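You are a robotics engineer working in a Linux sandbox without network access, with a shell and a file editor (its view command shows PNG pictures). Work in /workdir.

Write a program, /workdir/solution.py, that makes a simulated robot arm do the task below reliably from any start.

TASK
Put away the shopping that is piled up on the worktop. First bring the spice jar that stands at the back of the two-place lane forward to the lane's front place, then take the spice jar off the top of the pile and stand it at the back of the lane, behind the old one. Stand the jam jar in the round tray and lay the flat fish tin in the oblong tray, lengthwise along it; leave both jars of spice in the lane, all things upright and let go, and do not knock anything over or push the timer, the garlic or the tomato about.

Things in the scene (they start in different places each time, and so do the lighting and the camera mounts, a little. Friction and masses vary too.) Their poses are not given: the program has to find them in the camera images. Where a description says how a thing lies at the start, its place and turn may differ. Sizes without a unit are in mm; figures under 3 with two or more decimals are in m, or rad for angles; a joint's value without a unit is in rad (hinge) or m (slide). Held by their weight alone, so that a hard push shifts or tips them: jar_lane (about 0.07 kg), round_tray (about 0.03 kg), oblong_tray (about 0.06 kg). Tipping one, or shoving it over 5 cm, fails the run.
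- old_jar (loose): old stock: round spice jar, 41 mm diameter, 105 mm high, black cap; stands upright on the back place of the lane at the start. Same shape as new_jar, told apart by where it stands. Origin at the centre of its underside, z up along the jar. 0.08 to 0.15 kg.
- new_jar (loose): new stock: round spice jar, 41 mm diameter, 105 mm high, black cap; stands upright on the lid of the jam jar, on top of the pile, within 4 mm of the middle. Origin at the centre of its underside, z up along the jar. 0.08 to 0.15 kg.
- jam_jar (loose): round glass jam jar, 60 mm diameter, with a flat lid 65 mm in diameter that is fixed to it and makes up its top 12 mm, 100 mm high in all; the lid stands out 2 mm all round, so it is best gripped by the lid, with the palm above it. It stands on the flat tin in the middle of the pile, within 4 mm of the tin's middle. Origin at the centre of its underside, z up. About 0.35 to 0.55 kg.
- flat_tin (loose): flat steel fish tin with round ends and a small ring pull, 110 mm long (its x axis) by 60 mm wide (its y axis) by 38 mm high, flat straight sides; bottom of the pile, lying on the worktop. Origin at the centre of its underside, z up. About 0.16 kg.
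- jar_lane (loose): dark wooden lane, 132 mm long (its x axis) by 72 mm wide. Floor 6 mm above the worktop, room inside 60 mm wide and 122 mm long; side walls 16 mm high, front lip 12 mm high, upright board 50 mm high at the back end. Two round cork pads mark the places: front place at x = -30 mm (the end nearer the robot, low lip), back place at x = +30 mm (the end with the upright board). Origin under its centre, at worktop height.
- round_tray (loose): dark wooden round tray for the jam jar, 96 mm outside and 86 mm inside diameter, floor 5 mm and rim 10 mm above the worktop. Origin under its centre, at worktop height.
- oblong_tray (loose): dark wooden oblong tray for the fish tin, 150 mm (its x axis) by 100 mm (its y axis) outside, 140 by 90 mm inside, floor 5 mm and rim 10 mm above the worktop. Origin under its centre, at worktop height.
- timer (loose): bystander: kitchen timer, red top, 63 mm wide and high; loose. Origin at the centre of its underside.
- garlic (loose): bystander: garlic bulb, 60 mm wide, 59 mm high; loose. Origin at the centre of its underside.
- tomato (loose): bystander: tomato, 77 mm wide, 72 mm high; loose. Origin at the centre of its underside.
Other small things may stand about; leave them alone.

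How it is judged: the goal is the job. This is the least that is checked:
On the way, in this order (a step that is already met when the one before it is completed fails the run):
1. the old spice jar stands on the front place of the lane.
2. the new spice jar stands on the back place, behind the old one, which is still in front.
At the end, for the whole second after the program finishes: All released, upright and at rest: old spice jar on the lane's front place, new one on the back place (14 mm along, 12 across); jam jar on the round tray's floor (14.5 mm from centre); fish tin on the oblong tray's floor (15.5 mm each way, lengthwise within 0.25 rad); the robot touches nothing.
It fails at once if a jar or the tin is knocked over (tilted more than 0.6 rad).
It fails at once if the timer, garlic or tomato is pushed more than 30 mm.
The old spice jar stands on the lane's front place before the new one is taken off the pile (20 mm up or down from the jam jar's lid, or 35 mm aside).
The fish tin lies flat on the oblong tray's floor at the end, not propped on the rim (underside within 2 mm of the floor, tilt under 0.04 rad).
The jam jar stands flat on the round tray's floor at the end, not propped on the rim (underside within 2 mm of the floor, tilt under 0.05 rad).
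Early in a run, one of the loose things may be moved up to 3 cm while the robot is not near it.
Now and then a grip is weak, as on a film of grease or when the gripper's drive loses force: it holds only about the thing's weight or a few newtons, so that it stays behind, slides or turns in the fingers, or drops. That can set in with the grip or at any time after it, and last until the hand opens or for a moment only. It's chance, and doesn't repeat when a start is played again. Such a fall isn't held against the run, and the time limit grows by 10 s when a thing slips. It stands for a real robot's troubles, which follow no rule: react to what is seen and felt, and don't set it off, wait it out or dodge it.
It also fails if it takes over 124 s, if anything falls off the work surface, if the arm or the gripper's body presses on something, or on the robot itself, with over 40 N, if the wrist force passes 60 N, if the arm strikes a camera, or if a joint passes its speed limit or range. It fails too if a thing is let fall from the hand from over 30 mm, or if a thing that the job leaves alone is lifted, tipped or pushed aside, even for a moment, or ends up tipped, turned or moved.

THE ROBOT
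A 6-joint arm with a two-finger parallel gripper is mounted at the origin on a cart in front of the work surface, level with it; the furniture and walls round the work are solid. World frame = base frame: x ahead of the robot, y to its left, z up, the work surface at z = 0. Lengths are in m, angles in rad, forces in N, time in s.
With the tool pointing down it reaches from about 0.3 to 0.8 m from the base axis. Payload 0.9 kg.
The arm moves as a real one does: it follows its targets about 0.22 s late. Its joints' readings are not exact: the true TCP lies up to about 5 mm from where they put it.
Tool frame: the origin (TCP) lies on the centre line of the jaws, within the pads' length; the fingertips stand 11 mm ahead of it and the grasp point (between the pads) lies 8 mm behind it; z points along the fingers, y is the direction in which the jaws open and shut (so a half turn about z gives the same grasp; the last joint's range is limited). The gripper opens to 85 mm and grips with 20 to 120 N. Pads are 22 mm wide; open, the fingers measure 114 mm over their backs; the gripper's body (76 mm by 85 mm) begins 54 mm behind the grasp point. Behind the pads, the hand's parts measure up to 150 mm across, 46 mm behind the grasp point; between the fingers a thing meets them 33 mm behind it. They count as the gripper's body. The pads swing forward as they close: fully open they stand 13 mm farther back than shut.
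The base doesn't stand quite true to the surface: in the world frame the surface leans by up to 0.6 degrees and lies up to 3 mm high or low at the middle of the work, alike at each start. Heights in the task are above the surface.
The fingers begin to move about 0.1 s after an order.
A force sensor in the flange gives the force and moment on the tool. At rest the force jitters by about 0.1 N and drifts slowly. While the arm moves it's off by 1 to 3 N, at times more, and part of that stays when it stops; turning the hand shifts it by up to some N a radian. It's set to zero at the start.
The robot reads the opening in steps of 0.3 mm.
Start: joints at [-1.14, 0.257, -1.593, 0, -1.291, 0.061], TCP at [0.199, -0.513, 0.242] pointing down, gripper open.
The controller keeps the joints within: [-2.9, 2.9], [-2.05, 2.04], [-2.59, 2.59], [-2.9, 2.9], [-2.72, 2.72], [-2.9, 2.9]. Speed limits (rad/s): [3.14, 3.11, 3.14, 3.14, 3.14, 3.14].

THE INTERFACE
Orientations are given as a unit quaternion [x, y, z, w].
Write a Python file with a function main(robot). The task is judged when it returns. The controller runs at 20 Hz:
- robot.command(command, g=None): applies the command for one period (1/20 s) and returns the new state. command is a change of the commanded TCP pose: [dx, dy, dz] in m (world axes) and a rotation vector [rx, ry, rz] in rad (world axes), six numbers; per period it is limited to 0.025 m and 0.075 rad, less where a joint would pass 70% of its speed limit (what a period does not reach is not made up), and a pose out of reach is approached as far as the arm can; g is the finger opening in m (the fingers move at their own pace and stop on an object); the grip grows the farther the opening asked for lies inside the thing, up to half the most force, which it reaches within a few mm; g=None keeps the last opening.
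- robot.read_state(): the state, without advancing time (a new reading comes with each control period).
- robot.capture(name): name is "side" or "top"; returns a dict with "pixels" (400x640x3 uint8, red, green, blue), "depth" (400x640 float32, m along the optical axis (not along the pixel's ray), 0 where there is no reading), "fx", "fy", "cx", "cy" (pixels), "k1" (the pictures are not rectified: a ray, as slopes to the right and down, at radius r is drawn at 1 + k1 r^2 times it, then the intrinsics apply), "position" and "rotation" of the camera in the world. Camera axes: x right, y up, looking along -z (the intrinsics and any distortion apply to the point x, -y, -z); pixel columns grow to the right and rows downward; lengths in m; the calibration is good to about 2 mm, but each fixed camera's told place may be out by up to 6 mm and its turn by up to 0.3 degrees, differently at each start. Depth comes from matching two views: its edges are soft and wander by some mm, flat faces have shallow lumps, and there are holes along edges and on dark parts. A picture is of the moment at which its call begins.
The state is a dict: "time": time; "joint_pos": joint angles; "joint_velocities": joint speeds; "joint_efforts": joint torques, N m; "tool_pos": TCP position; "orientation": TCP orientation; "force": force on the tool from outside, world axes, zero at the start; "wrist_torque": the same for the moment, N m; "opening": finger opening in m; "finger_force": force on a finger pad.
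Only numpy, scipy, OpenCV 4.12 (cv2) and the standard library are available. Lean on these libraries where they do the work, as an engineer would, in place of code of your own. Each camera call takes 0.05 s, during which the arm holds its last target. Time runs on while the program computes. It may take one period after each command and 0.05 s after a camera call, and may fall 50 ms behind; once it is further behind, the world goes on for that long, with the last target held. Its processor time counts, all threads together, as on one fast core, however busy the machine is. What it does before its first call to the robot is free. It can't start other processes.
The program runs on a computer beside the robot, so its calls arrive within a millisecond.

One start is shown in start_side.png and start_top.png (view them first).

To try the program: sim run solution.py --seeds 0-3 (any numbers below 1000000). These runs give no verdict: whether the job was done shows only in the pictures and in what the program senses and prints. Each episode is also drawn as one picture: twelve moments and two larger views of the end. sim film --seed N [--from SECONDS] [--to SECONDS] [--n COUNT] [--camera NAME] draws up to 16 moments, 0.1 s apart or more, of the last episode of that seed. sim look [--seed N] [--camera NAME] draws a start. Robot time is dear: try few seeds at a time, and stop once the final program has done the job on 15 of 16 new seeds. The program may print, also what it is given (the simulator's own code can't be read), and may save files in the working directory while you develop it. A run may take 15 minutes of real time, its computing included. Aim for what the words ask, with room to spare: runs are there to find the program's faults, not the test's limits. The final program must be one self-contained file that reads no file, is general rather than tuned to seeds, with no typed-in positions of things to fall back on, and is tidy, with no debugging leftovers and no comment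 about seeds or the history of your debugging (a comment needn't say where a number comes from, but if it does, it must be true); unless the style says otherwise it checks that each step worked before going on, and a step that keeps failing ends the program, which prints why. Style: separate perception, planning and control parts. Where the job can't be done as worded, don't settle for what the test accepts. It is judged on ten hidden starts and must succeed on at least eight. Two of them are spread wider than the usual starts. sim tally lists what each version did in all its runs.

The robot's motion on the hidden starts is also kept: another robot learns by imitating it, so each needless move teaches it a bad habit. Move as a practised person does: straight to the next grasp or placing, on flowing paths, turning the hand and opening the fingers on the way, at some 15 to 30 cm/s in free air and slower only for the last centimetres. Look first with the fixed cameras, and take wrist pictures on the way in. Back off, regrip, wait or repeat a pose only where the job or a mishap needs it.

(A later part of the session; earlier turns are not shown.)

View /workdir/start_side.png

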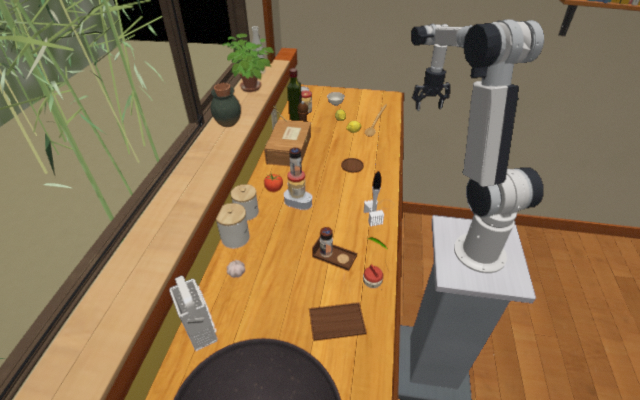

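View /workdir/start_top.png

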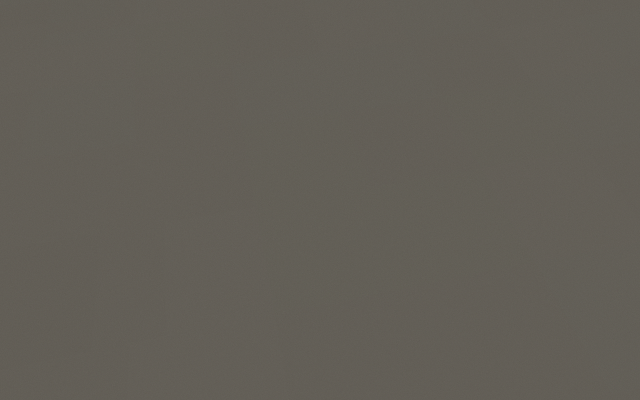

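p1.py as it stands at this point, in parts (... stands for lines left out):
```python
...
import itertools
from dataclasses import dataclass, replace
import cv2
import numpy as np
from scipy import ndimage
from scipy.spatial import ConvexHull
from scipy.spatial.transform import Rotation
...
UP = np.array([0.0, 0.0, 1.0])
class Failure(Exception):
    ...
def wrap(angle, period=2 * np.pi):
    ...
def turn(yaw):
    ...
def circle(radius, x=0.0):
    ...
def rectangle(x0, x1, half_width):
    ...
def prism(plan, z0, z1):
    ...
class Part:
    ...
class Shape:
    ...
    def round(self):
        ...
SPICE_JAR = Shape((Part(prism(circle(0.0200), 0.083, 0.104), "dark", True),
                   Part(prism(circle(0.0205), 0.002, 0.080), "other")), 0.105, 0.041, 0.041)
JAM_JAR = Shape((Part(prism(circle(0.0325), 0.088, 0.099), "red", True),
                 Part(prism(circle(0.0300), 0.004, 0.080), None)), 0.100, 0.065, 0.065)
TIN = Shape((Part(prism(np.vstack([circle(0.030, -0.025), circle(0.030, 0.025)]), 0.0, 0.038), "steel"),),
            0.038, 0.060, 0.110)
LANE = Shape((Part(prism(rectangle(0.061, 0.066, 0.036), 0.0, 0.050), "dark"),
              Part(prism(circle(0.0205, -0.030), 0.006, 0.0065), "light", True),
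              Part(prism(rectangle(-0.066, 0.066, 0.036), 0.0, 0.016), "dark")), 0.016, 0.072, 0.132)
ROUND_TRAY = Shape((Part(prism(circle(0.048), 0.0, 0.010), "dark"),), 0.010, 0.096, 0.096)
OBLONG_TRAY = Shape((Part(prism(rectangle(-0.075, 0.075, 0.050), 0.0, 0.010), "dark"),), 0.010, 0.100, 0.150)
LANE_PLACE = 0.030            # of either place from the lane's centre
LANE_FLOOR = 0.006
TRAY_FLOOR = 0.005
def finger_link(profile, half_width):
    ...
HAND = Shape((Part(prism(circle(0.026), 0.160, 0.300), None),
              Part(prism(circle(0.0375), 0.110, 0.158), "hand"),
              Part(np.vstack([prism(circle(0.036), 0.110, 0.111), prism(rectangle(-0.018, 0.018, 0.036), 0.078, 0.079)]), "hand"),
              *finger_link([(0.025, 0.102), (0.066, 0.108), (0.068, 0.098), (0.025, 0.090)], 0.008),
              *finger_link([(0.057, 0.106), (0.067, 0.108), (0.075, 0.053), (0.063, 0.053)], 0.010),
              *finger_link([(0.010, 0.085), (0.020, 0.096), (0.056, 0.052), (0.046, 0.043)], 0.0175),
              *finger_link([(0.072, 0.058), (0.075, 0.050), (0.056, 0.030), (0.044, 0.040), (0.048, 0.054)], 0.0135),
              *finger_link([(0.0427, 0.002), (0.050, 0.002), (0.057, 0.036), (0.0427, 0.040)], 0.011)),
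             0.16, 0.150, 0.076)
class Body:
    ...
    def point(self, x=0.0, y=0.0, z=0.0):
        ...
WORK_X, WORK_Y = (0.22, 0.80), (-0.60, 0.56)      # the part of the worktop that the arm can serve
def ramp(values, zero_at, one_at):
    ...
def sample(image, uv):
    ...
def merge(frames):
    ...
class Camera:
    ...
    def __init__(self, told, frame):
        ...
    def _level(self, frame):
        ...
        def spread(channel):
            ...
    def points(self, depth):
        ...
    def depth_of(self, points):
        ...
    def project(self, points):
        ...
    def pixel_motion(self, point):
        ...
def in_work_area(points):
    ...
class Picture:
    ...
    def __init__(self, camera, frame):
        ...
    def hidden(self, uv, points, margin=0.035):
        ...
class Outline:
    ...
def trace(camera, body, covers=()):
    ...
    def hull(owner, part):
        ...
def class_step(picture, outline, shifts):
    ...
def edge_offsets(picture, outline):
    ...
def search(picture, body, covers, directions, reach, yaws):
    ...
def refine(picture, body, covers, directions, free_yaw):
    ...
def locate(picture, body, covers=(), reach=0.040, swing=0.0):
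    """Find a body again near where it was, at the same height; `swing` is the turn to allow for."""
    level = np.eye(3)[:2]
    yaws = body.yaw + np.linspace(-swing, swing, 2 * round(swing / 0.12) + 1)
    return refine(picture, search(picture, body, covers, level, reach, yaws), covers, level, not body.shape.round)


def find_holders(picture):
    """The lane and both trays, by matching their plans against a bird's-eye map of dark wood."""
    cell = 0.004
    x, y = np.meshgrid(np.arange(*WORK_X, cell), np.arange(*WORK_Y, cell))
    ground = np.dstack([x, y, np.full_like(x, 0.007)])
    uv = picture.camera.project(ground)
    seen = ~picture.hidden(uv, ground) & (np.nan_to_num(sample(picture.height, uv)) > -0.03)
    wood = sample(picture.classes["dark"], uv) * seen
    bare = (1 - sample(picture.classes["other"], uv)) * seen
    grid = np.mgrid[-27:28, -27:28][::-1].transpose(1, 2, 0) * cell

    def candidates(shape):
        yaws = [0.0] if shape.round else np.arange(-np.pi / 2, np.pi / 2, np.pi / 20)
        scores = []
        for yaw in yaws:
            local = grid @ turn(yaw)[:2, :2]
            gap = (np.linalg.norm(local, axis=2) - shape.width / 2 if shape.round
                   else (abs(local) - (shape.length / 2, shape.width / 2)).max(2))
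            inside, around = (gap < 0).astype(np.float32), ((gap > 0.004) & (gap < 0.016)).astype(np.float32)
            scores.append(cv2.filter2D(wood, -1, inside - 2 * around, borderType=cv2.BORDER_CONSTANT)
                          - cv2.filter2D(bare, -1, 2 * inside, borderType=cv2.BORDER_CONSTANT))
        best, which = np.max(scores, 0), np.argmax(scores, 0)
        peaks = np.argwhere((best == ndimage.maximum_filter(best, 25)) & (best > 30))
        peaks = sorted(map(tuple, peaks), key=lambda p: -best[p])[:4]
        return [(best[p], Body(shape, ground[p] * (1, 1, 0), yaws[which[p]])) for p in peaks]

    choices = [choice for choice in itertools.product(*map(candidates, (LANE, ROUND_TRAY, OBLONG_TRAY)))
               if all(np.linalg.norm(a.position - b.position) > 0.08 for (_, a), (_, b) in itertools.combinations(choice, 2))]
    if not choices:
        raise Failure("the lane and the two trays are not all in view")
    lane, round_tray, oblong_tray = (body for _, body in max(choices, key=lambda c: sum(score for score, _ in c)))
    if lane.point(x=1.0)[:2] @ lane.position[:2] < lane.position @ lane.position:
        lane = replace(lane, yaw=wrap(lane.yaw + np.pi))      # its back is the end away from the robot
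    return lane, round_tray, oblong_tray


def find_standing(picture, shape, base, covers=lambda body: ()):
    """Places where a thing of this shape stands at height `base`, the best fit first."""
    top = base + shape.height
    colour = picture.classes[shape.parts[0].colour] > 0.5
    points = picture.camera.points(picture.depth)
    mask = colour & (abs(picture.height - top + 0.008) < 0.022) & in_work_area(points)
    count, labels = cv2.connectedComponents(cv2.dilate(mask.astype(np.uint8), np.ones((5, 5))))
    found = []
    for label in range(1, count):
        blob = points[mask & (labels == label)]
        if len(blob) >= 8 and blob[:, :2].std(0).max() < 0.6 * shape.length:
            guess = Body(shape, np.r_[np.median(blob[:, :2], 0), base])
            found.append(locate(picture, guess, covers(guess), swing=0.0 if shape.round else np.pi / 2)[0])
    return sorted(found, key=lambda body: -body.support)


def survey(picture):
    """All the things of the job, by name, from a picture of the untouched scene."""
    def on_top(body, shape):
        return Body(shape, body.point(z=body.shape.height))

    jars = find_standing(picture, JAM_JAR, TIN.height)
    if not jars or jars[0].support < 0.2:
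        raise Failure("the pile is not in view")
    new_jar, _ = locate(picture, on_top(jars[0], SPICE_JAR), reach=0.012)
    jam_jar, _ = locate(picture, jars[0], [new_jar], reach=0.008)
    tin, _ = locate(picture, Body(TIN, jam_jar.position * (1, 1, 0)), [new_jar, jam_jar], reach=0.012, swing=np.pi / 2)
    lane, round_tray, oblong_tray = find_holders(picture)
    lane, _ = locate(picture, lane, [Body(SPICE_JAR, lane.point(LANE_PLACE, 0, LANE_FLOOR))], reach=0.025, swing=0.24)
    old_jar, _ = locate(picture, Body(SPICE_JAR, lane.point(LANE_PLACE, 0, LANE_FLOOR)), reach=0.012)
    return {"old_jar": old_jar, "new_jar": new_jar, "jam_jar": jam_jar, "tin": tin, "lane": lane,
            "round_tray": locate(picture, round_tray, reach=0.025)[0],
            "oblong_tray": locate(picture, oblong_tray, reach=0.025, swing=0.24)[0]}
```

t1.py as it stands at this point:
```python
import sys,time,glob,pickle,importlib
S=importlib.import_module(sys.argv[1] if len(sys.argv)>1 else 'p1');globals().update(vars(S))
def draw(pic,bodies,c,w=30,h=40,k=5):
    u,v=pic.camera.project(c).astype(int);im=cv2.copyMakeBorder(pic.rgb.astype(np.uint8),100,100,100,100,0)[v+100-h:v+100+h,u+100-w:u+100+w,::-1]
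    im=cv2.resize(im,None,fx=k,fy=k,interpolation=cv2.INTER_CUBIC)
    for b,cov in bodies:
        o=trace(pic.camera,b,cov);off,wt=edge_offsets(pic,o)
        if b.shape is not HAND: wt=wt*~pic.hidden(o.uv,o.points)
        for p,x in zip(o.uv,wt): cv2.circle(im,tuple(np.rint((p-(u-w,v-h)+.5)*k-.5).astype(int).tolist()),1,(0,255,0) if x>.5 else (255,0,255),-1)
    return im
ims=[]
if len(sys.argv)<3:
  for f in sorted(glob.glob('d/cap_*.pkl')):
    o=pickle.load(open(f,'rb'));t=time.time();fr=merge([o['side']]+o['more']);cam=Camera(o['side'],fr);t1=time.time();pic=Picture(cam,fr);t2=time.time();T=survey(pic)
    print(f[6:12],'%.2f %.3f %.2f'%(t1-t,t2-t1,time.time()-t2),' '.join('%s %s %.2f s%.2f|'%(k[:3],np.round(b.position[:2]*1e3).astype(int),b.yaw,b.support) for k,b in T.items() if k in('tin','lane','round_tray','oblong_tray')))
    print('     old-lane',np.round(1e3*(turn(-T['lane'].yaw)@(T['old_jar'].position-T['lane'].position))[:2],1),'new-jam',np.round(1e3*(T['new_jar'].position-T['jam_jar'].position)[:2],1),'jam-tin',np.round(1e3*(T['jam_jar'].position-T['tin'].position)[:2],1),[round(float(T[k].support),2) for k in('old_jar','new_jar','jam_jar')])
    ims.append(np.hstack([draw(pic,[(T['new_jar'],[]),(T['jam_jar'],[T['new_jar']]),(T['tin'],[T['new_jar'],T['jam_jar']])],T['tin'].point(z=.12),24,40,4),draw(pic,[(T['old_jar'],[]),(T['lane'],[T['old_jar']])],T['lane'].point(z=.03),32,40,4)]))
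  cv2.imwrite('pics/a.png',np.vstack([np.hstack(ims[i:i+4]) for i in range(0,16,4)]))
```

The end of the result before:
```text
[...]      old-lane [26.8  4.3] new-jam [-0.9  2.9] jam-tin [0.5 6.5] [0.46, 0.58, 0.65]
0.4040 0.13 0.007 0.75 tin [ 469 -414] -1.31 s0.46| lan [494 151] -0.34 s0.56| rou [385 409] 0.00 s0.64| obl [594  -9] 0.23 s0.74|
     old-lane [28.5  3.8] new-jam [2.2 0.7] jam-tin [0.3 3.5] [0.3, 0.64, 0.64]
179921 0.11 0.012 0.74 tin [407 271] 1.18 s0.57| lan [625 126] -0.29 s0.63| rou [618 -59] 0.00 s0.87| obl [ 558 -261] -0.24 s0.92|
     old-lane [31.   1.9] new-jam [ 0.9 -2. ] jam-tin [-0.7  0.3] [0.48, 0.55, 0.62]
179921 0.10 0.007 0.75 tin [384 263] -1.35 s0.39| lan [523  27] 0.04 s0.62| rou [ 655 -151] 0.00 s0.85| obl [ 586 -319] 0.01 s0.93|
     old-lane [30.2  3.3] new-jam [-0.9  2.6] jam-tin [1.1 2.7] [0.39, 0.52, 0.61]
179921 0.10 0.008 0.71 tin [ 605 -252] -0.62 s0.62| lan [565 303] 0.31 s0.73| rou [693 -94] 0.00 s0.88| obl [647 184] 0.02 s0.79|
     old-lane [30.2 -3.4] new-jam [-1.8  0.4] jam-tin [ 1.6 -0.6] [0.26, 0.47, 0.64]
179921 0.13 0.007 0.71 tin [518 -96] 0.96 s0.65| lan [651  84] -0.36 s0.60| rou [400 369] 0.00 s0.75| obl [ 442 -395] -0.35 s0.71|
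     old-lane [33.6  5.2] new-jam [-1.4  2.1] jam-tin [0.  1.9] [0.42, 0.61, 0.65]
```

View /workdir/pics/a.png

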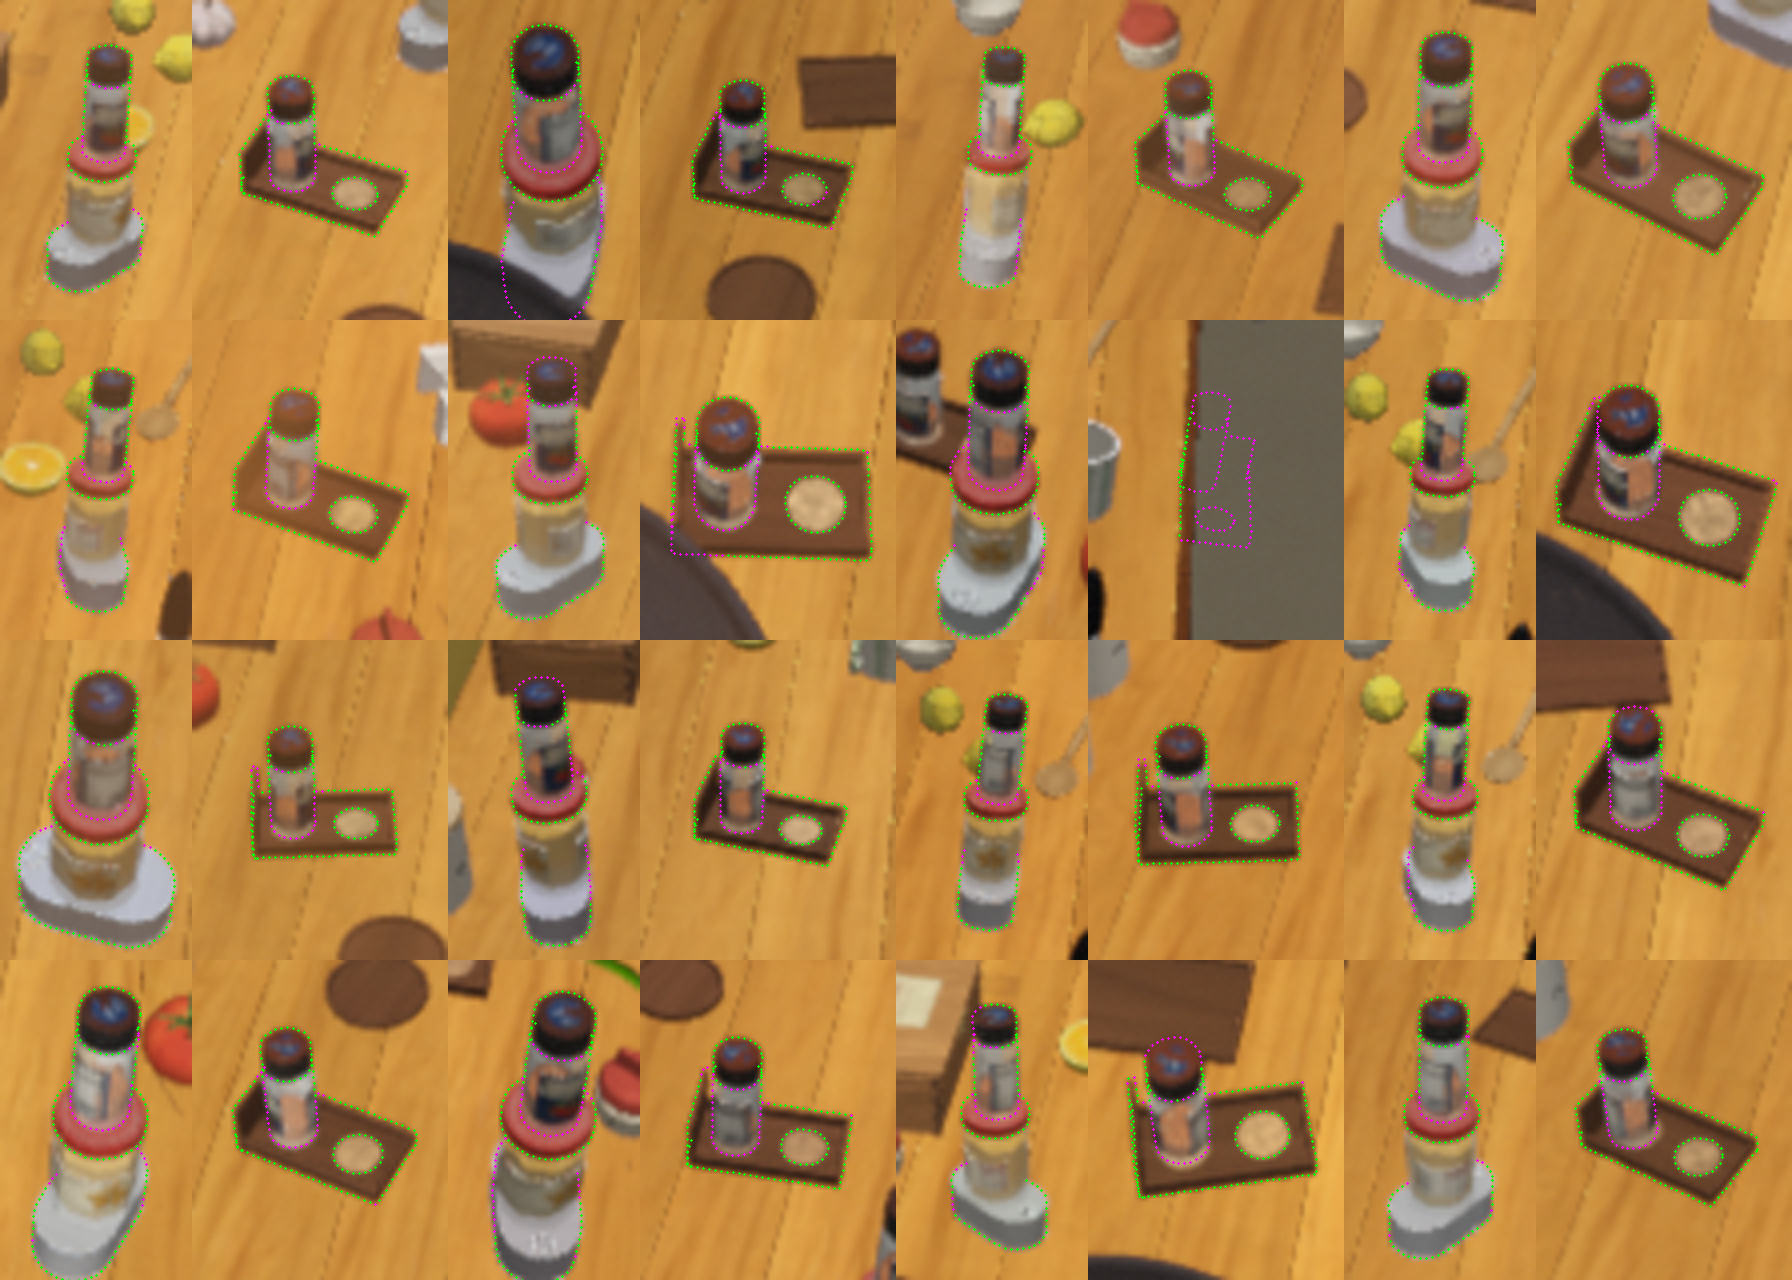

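```bash
cd /workdir; python3 - <<'E'
s=open('p1.py').read()
a=s.index('def find_holders');b=s.index('def find_standing')
s=s[:a]+'''def find_holders(picture, spice_jars):
    """The lane and both trays, by matching their plans against a bird's-eye map of dark wood."""
    cell = 0.005
    x, y = np.meshgrid(np.arange(*WORK_X, cell), np.arange(*WORK_Y, cell))
    ground = np.dstack([x, y, np.full_like(x, 0.007)])
    uv = picture.camera.project(ground)
    seen = ~picture.hidden(uv, ground)
    past_edge = ndimage.binary_dilation(ndimage.binary_opening(sample(picture.height, uv) < -0.04), iterations=4)
    wood = sample(picture.classes["dark"], uv) * (seen & ~past_edge)
    bare = np.maximum((1 - sample(picture.classes["other"], uv)) * seen, past_edge)
    grid = np.mgrid[-22:23, -22:23][::-1].transpose(1, 2, 0) * cell

    def match(shape, yaw):
        local = grid @ turn(yaw)[:2, :2]
        gap = (np.linalg.norm(local, axis=2) - shape.width / 2 if shape.round
               else (abs(local) - (shape.length / 2, shape.width / 2)).max(2))
        inside, around, score = gap < 0, (gap > 0.004) & (gap < 0.016), 0.0
        if shape is LANE:                             # cork pads are not dark; a jar stands on the back one
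            inside &= np.linalg.norm(abs(local) - (LANE_PLACE, 0), axis=2) > 0.022
            for jar in spice_jars:
                miss = np.linalg.norm(ground[..., :2] + LANE_PLACE * turn(yaw)[:2, 0] - jar.position[:2], axis=2)
                score = score + 200 * jar.support * ramp(miss, 0.020, 0.005)
        return (score + cv2.filter2D(wood, -1, inside - 2.0 * around, borderType=cv2.BORDER_CONSTANT)
                - cv2.filter2D(bare, -1, 2.0 * inside, borderType=cv2.BORDER_CONSTANT))

    def candidates(shape):
        yaws = [0.0] if shape.round else np.linspace(-np.pi / 2, np.pi / 2, 18, endpoint=False)
        scores = np.array([match(shape, yaw) for yaw in yaws])
        best, which = scores.max(0), scores.argmax(0)
        peaks = np.argwhere((best == ndimage.maximum_filter(best, 21)) & (best > 20))
        peaks = sorted(map(tuple, peaks), key=lambda p: -best[p])[:4]
        return [(best[p], Body(shape, ground[p] * (1, 1, 0), yaws[which[p]])) for p in peaks]

    choices = [choice for choice in itertools.product(*map(candidates, (LANE, ROUND_TRAY, OBLONG_TRAY)))
               if all(np.linalg.norm(a.position - b.position) > 0.08 for (_, a), (_, b) in itertools.combinations(choice, 2))]
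    if not choices:
        raise Failure("the lane and the two trays are not all in view")
    return [body for _, body in max(choices, key=lambda choice: sum(score for score, _ in choice))]


'''+s[b:]
s=s.replace("find_holders(picture)\n","find_holders(picture, find_standing(picture, SPICE_JAR, LANE_FLOOR))\n")
open('p1.py','w').write(s)
E
OMP_NUM_THREADS=1 python3 t1.py | grep -A1 0.3926
cat > t2.py <<'E'
import sys;sys.argv=['',sys.argv[1],'x']
from t1 import *
from collections import defaultdict
acc=defaultdict(list);rel=[]
for f in sorted(glob.glob('d/cap_*.pkl')):
    o=pickle.load(open(f,'rb'));fr=merge([o['side']]+o['more']);cam=Camera(o['side'],fr);pic=Picture(cam,fr);T=survey(pic)
    rel.append(np.r_[(T['old_jar'].position-T['lane'].point(.03))[:2],(T['new_jar'].position-T['jam_jar'].position)[:2],(T['jam_jar'].position-T['tin'].position)[:2]]*1e3)
    for k,b in T.items():
        cov={'jam_jar':[T['new_jar']],'tin':[T['new_jar'],T['jam_jar']],'lane':[T['old_jar']]}.get(k,[])
        o=trace(cam,b,cov);off,w=edge_offsets(pic,o);w=w*~pic.hidden(o.uv,o.points);mm=off*cam.depth_of(o.points)/389*1e3
        d=np.where(abs(o.normals[:,0])>.8,np.where(o.normals[:,0]>0,'R','L'),np.where(abs(o.normals[:,1])>.8,np.where(o.normals[:,1]>0,'D','U'),'x'))
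        for c,dd,m,x in zip(o.colours,d,mm,w):
            if x>.5 and dd!='x':acc[k,str(c),str(dd)].append(m)
for k in sorted(acc): print(k,len(acc[k]),round(np.median(acc[k]),1),round(np.std(acc[k]),1))
print(np.mean(rel,0).round(1),np.std(rel,0).round(1))
E
python3 t2.py p1
cat > t3.py <<'E'
import sys;sys.argv=['',sys.argv[1],'x']
from t1 import *
log,caps=pickle.load(open(glob.glob('d/exp1*')[0],'rb'))
cam=Camera(caps[0][2],merge([c for t,s,c in caps[:4]]));ims=[]
for t,s,c in caps[3:]:
    if s['opening']<.08:continue
    pic=Picture(cam,c);M=Rotation.from_quat(s['orientation']).as_matrix();yaw=np.arctan2(M[1,0],M[0,0])
    ray=s['tool_pos']+.06*UP-cam.position;ray/=np.linalg.norm(ray);a=np.cross(ray,UP);a/=np.linalg.norm(a);D=np.array([a,np.cross(a,ray)])
    t0=time.time();b=search(pic,Body(HAND,s['tool_pos'],yaw),(),D,.025,[yaw]);b,e=refine(pic,b,(),D,False);t0=time.time()-t0
    # depth on the coupling
    ang=np.arctan2(-ray[1],-ray[0])+np.linspace(-.6,.6,9);out=[]
    for r,zs in((.0375,np.linspace(.12,.145,5)),(.025,np.linspace(.185,.215,5))):
        P=b.position+np.array([[r*np.cos(q),r*np.sin(q),z] for q in ang for z in zs]);uv=np.rint(cam.project(P)).astype(int);d=pic.depth[uv[:,1],uv[:,0]]
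        out.append((round(float((d>0).mean()),2),round(float(np.median((d-cam.depth_of(P))[d>0])*1e3),1)))
    print(t,np.round(s['tool_pos'],2),round(yaw,2),np.round(D@(b.position-s['tool_pos'])*1e3,1),round(b.support,2),round(e*1e3,2),'%.3f'%t0,out)
    if t=='r85' or t=='a':ims.append(draw(pic,[(b,[])],b.point(z=.09),35,45,5))
cv2.imwrite('pics/a.png',np.vstack([np.hstack(ims[i:i+5]) for i in (0,5)]))
E
OMP_NUM_THREADS=1 python3 t3.py p1
```

View /workdir/pics/a.png

```text
0.3926 0.11 0.007 1.21 tin [492 166] 1.26 s0.52| lan [548  23] -0.23 s0.24| rou [456 342] 0.00 s0.67| obl [ 498 -294] 0.03 s0.77|
     old-lane [32.8  6.1] new-jam [-1.1  0.7] jam-tin [1.  0.4] [0.41, 0.38, 0.55]
('jam_jar', 'red', 'D') 162 -0.3 0.4
('jam_jar', 'red', 'L') 91 -0.0 0.9
('jam_jar', 'red', 'R') 95 -0.0 1.1
('jam_jar', 'red', 'U') 11 -1.2 2.0
('lane', 'dark', 'D') 405 -0.6 0.5
('lane', 'dark', 'L') 297 -0.6 1.2
('lane', 'dark', 'R') 193 -0.8 0.8
('lane', 'dark', 'U') 228 -2.3 0.6
('lane', 'light', 'D') 88 -0.4 0.8
('lane', 'light', 'L') 53 -1.2 0.3
('lane', 'light', 'R') 58 -1.5 0.6
('lane', 'light', 'U') 90 -0.5 0.7
('new_jar', 'dark', 'D') 52 -1.0 0.5
('new_jar', 'dark', 'L') 82 -0.5 0.5
('new_jar', 'dark', 'R') 85 -0.4 0.5
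('new_jar', 'dark', 'U') 96 -0.5 0.4
('new_jar', 'other', 'L') 154 0.0 1.3
('new_jar', 'other', 'R') 166 0.0 1.4
('oblong_tray', 'dark', 'D') 376 -0.8 0.4
('oblong_tray', 'dark', 'L') 210 -0.5 0.6
('oblong_tray', 'dark', 'R') 212 -0.6 0.6
('oblong_tray', 'dark', 'U') 428 -0.8 0.5
('old_jar', 'dark', 'D') 49 -0.9 0.5
('old_jar', 'dark', 'L') 82 -0.4 0.7
('old_jar', 'dark', 'R') 93 -0.2 0.5
('old_jar', 'dark', 'U') 87 -0.5 0.4
('old_jar', 'other', 'L') 47 -0.3 1.5
('old_jar', 'other', 'R') 102 -0.3 1.5
('round_tray', 'dark', 'D') 225 -1.2 0.4
('round_tray', 'dark', 'L') 151 -0.7 0.5
('round_tray', 'dark', 'R') 156 -0.8 0.5
('round_tray', 'dark', 'U') 228 -1.0 0.3
('tin', 'steel', 'D') 176 0.1 0.5
('tin', 'steel', 'L') 119 0.1 0.9
('tin', 'steel', 'R') 140 0.0 0.8
('tin', 'steel', 'U') 13 0.2 0.5
[ 0.4  2.7 -0.5  0.9 -0.2  1.5] [2.2 2.1 1.5 1.8 1.6 2.3]
bg [ 0.2  -0.51  0.24] -1.2 [1.1 9.8] 0.52 1.01 0.061 [(0.98, 8.6), (0.62, 15.1)]
mov [ 0.21 -0.51  0.25] -1.17 [ 1.2 11.2] 0.53 0.97 0.063 [(1.0, 16.2), (0.73, 8.8)]
mov [ 0.28 -0.45  0.27] -0.99 [ 2.  10.9] 0.54 0.89 0.062 [(0.98, 6.0), (0.78, 7.6)]
mov [ 0.36 -0.39  0.31] -0.76 [ 2.2 12.4] 0.51 0.97 0.061 [(0.89, 12.1), (0.69, 9.5)]
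mov [ 0.41 -0.35  0.33] -0.62 [ 2.  12.4] 0.47 1.0 0.067 [(0.96, 5.7), (0.8, 6.4)]
mov [ 0.42 -0.35  0.33] -0.6 [ 2.3 12.6] 0.5 1.0 0.059 [(0.98, 3.6), (0.89, 9.3)]
a [ 0.42 -0.35  0.33] -0.6 [ 2.2 12.8] 0.5 1.0 0.062 [(0.98, 8.0), (0.96, 8.9)]
mov [ 0.43 -0.34  0.33] -0.57 [ 1.8 12.3] 0.5 0.93 0.070 [(0.93, 5.9), (0.87, 9.8)]
mov [ 0.46 -0.25  0.33] -0.41 [ 1.7 12.4] 0.52 0.93 0.063 [(0.98, 3.7), (0.91, 6.8)]
mov [ 0.51 -0.15  0.33] -0.19 [ 1.6 12.2] 0.54 0.94 0.067 [(0.96, 6.8), (0.87, 5.0)]
mov [ 0.54 -0.07  0.33] -0.03 [ 2.1 15.5] 0.55 1.23 0.068 [(0.98, 4.7), (0.91, 3.8)]
mov [ 0.55 -0.05  0.33] -0.0 [ 2.1 14.4] 0.49 1.32 0.071 [(0.98, 1.5), (0.89, 3.5)]
a [ 0.55 -0.05  0.33] -0.0 [ 1.9 12.7] 0.49 1.09 0.064 [(0.98, 2.0), (0.91, 4.8)]
mov [ 0.54 -0.03  0.33] -0.0 [ 1.5 17.4] 0.49 1.33 0.066 [(1.0, 1.2), (0.89, 2.7)]
mov [0.51 0.05 0.33] -0.0 [ 2.2 16.4] 0.51 1.35 0.064 [(0.98, 1.3), (0.82, -2.6)]
mov [0.46 0.15 0.33] 0.0 [ 1.9 16.7] 0.52 1.2 0.063 [(0.93, -1.1), (1.0, 0.4)]
mov [0.43 0.23 0.33] 0.0 [ 0.7 16. ] 0.48 1.06 0.073 [(1.0, -0.2), (0.98, -0.1)]
mov [0.42 0.25 0.33] -0.0 [ 0.4 16.3] 0.43 1.12 0.070 [(1.0, -2.2), (0.98, -1.1)]
a [0.42 0.25 0.33] -0.0 [ 0.5 16.1] 0.42 1.13 0.077 [(0.98, -0.0), (1.0, -1.3)]
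r85 [0.42 0.25 0.33] 0.0 [ 0.4 15.9] 0.43 1.11 0.085 [(1.0, -1.8), (1.0, 0.3)]
r85 [0.42 0.25 0.33] 0.38 [ 1.2 10.6] 0.47 0.62 0.072 [(0.96, 4.1), (1.0, 3.4)]
r85 [0.42 0.25 0.33] 0.77 [ 0.7 10. ] 0.51 0.51 0.066 [(0.98, 5.3), (1.0, 4.7)]
r85 [0.42 0.25 0.33] 1.17 [0.9 9.1] 0.46 0.58 0.071 [(1.0, 5.2), (1.0, 4.8)]
r85 [0.42 0.25 0.33] 1.56 [0.7 9.4] 0.39 0.55 0.063 [(1.0, 5.4), (1.0, 4.8)]
r85 [0.42 0.25 0.33] 1.95 [0.6 9.9] 0.43 0.57 0.063 [(1.0, 5.8), (1.0, 5.2)]
r85 [0.42 0.25 0.33] 2.34 [ 0.7 10.2] 0.47 0.54 0.064 [(1.0, 3.0), (1.0, 5.3)]
r85 [0.42 0.25 0.33] 2.74 [-0.  10.5] 0.45 0.54 0.063 [(0.98, 1.8), (1.0, 6.0)]
r85 [0.42 0.25 0.33] 3.13 [ 0.2 15.9] 0.44 1.09 0.079 [(0.96, -1.2), (1.0, -2.1)]
a [0.65 0.15 0.33] 0.0 [ 1.3 13.4] 0.45 0.84 0.072 [(0.91, 2.9), (0.89, 0.9)]
```

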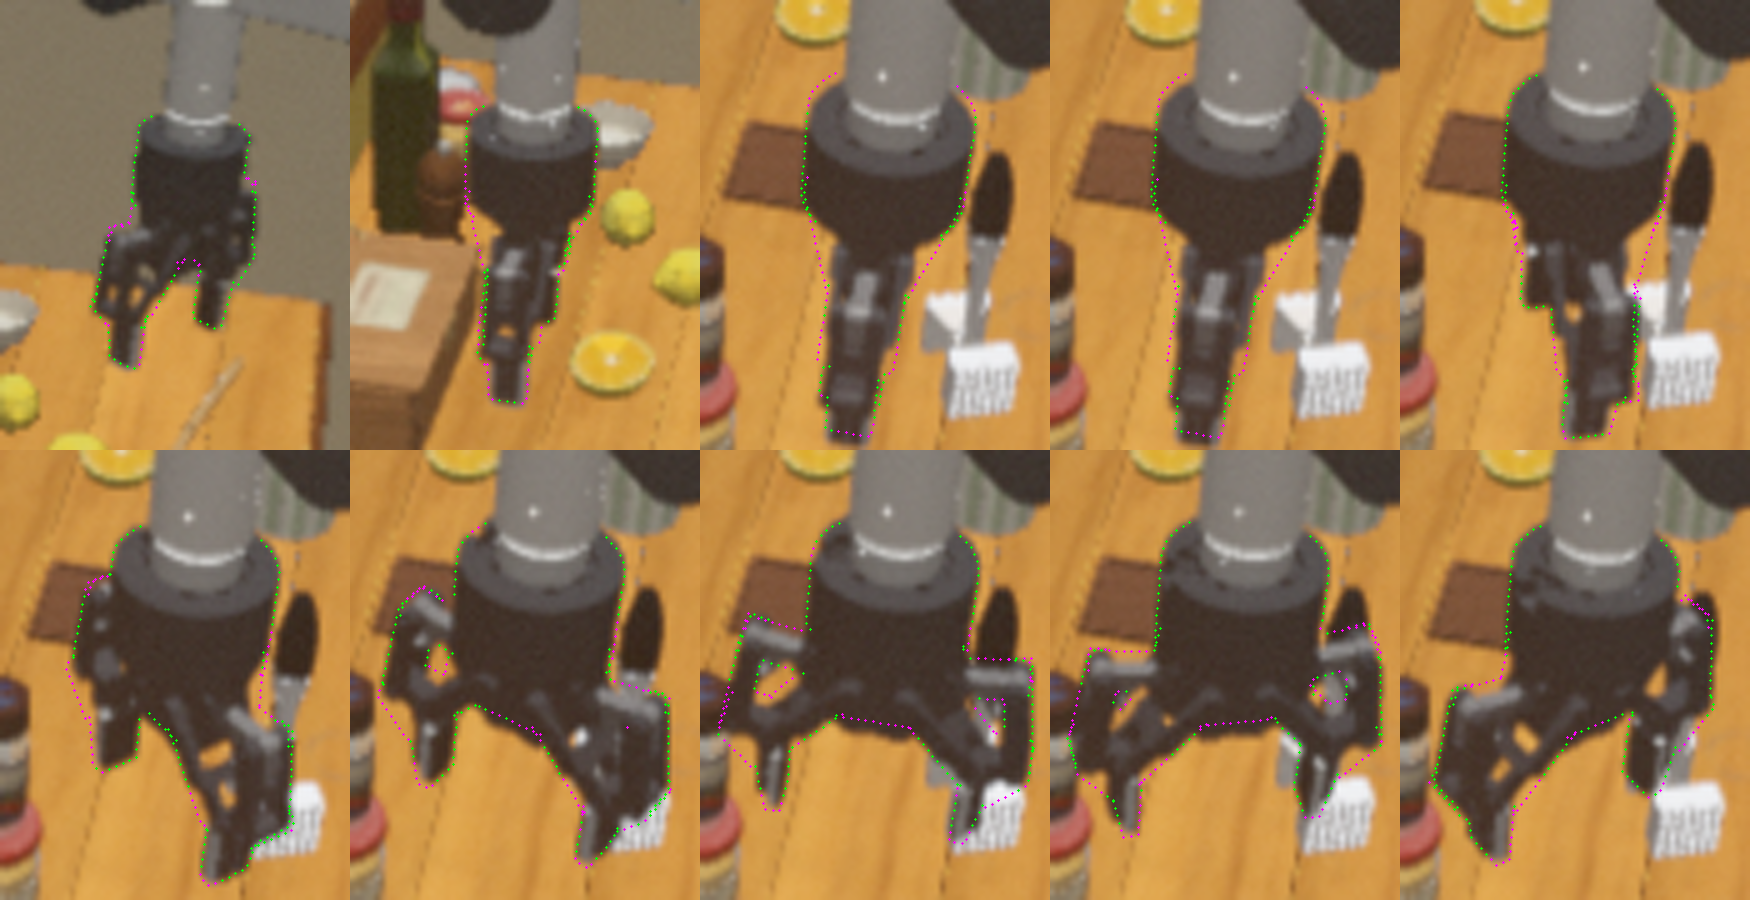

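```bash
cd /workdir; cat > t4.py <<'E'
import sys;sys.argv=['','p1','x']
from t1 import *
from scipy.optimize import least_squares
log,caps=pickle.load(open(glob.glob('d/exp1*')[0],'rb'))
bg=merge([c for t,s,c in caps[:4]]);cam=Camera(caps[0][2],bg)
P0=dict(r=37.5,zt=158,zb=112,bx=18,by=36,bz=70,bx2=30,by2=37, a1=102,a2=108,a3=98,a4=90,ay=66,aw=8, cy0=57,cy1=67,cy2=73,cy3=63,cz=53,cw=10, s0=10,s0z=85,s1=20,s1z=96,s2=56,s2z=52,s3=46,s3z=43,sw=17.5,f1=72,f1z=58,f2=72,f2z=50,f3=56,f3z=33,fw=13.5,p1=50,p2=56,pw=11,pin=42.7)
def model(p):
    g={k:v/1e3 for k,v in p.items()};globals().update({'_'+k:v for k,v in g.items()})
    return [Part(prism(circle(_r),_zb,_zt),'hand'),Part(np.vstack([prism(rectangle(-_bx2,_bx2,_by2*.8),_zb,_zb),prism(rectangle(-_bx,_bx,_by),_bz,.1)]),'hand'),
      *finger_link([(.025,_a1),(_ay,_a2),(_ay+.002,_a3),(.025,_a4)],_aw),*finger_link([(_cy0,_a2-.002),(_cy1,_a2),(_cy2,_cz),(_cy3,_cz)],_cw),
      *finger_link([(_s0,_s0z),(_s1,_s1z),(_s2,_s2z),(_s3,_s3z)],_sw),*finger_link([(_f1,_f1z),(_f2,_f2z),(_f3,_f3z),(.044,.040),(.048,.054)],_fw),
      *finger_link([(_pin,.002),(_p1,.002),(_p2,.036),(_pin,.040)],_pw)]
V=[];keys={}
Yb=bg['pixels'][...,1]-bg['pixels'][...,2]
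for t,s,c in caps[4:]:
    if s['opening']<.08 or s['tool_pos'][1]<-.2:continue
    if t=='mov' and np.abs(s['joint_velocities']).max()<.2:continue
    M=Rotation.from_quat(s['orientation']).as_matrix();yaw=np.arctan2(M[1,0],M[0,0])
    u,v=cam.project(s['tool_pos']+.08*UP).astype(int);sl=np.s_[v-42:v+42,u-40:u+40]
    px=c['pixels'][sl].astype(float);Y=px[...,1]-px[...,2];al=np.clip((Yb[sl]-Y)/np.maximum(Yb[sl]-4,1),0,1);ok=(Yb[sl]>45)
    key=keys.setdefault(tuple(np.round(s['tool_pos'],2)),len(keys))
    V.append((s['tool_pos'],yaw,np.array([u-40,v-42]),al,ok,key,px))
K=6
def rend(parts,pos,yaw,o,sh):
    m=np.zeros((84*K,80*K),np.uint8)
    for p in parts:
        uv=(cam.project(p.vertices@turn(yaw).T+pos)+sh-o+.5)*K-.5
        h=cv2.convexHull(np.rint(uv*16).astype(np.int32));cv2.fillConvexPoly(m,h,255,cv2.LINE_8,4)
    return cv2.GaussianBlur(cv2.resize(m.astype(np.float32),(80,84),interpolation=cv2.INTER_AREA)/255,(0,0),.6)
names=list(P0);x0=np.r_[list(P0.values()),np.tile([0,-11.],len(keys))];n=len(names)
tube=[Part(prism(circle(.03),.165,.4),None)]
def res(x,show=False):
    parts=model(dict(zip(names,x)));out=[];ims=[]
    for pos,yaw,o,al,ok,key,px in V:
        sh=x[n+2*key:n+2*key+2]/2.6;r=rend(parts,pos,yaw,o,sh)
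        out.append(((r-al)*ok*masks[len(out)]).ravel());ims.append(out[-1].reshape(84,80))
    if show:return ims
    return np.r_[np.concatenate(out),(x[:n]-x0[:n])*.12]
masks=[(rend(tube,pos,yaw,o,np.array([0,-4.]))<.02)&(cv2.dilate(rend(model(P0),pos,yaw,o,np.array([0,-4.])),np.ones((9,9)))>.1) for pos,yaw,o,*_ in V]
def jac(x):
    return np.column_stack([(res(x+.7*e)-res(x-.7*e))/1.4 for e in np.eye(len(x))])
r=least_squares(res,x0,jac,max_nfev=12);print(r.cost,(res(x0)**2).sum()/2)
print({k:round(float(v),1) for k,v in zip(names,r.x)},r.x[n:].reshape(-1,2).round(1))
ims=res(r.x,True)[-15:];cv2.imwrite('pics/a.png',cv2.resize(np.vstack([np.hstack(ims[i:i+5]) for i in (0,5,10)])*127+128,None,fx=4,fy=4,interpolation=0))
E
time python3 t4.py
```

View /workdir/pics/a.png

```text
141.83441562802565 853.272630942943
{'r': 37.1, 'zt': 160.8, 'zb': 118.3, 'bx': 16.0, 'by': 30.6, 'bz': 68.3, 'bx2': 20.1, 'by2': 22.3, 'a1': 103.7, 'a2': 103.4, 'a3': 90.3, 'a4': 86.4, 'ay': 67.4, 'aw': 4.2, 'cy0': 55.0, 'cy1': 66.7, 'cy2': 73.6, 'cy3': 63.4, 'cz': 49.5, 'cw': 12.4, 's0': 4.2, 's0z': 79.3, 's1': 21.9, 's1z': 98.1, 's2': 49.0, 's2z': 53.6, 's3': 44.1, 's3z': 48.7, 'sw': 13.6, 'f1': 72.0, 'f1z': 47.8, 'f2': 72.1, 'f2z': 47.7, 'f3': 53.3, 'f3z': 42.1, 'fw': 10.0, 'p1': 50.6, 'p2': 55.1, 'pw': 9.9, 'pin': 43.0} [[  3.   -8.8]
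 [  2.9  -9. ]
 [  2.8  -9.3]
 [  2.4  -9.4]
 [  2.7  -9.8]
 [  2.5 -10.4]
 [  2.1 -10.9]
 [  2.1 -11.1]
 [  2.2 -11.5]]
[ WARN:0@46.507] global loadsave.cpp:1063 imwrite_ Unsupported depth image for selected encoder is fallbacked to CV_8U.

real	0m47.112s
user	0m56.592s
sys	0m4.189s
```

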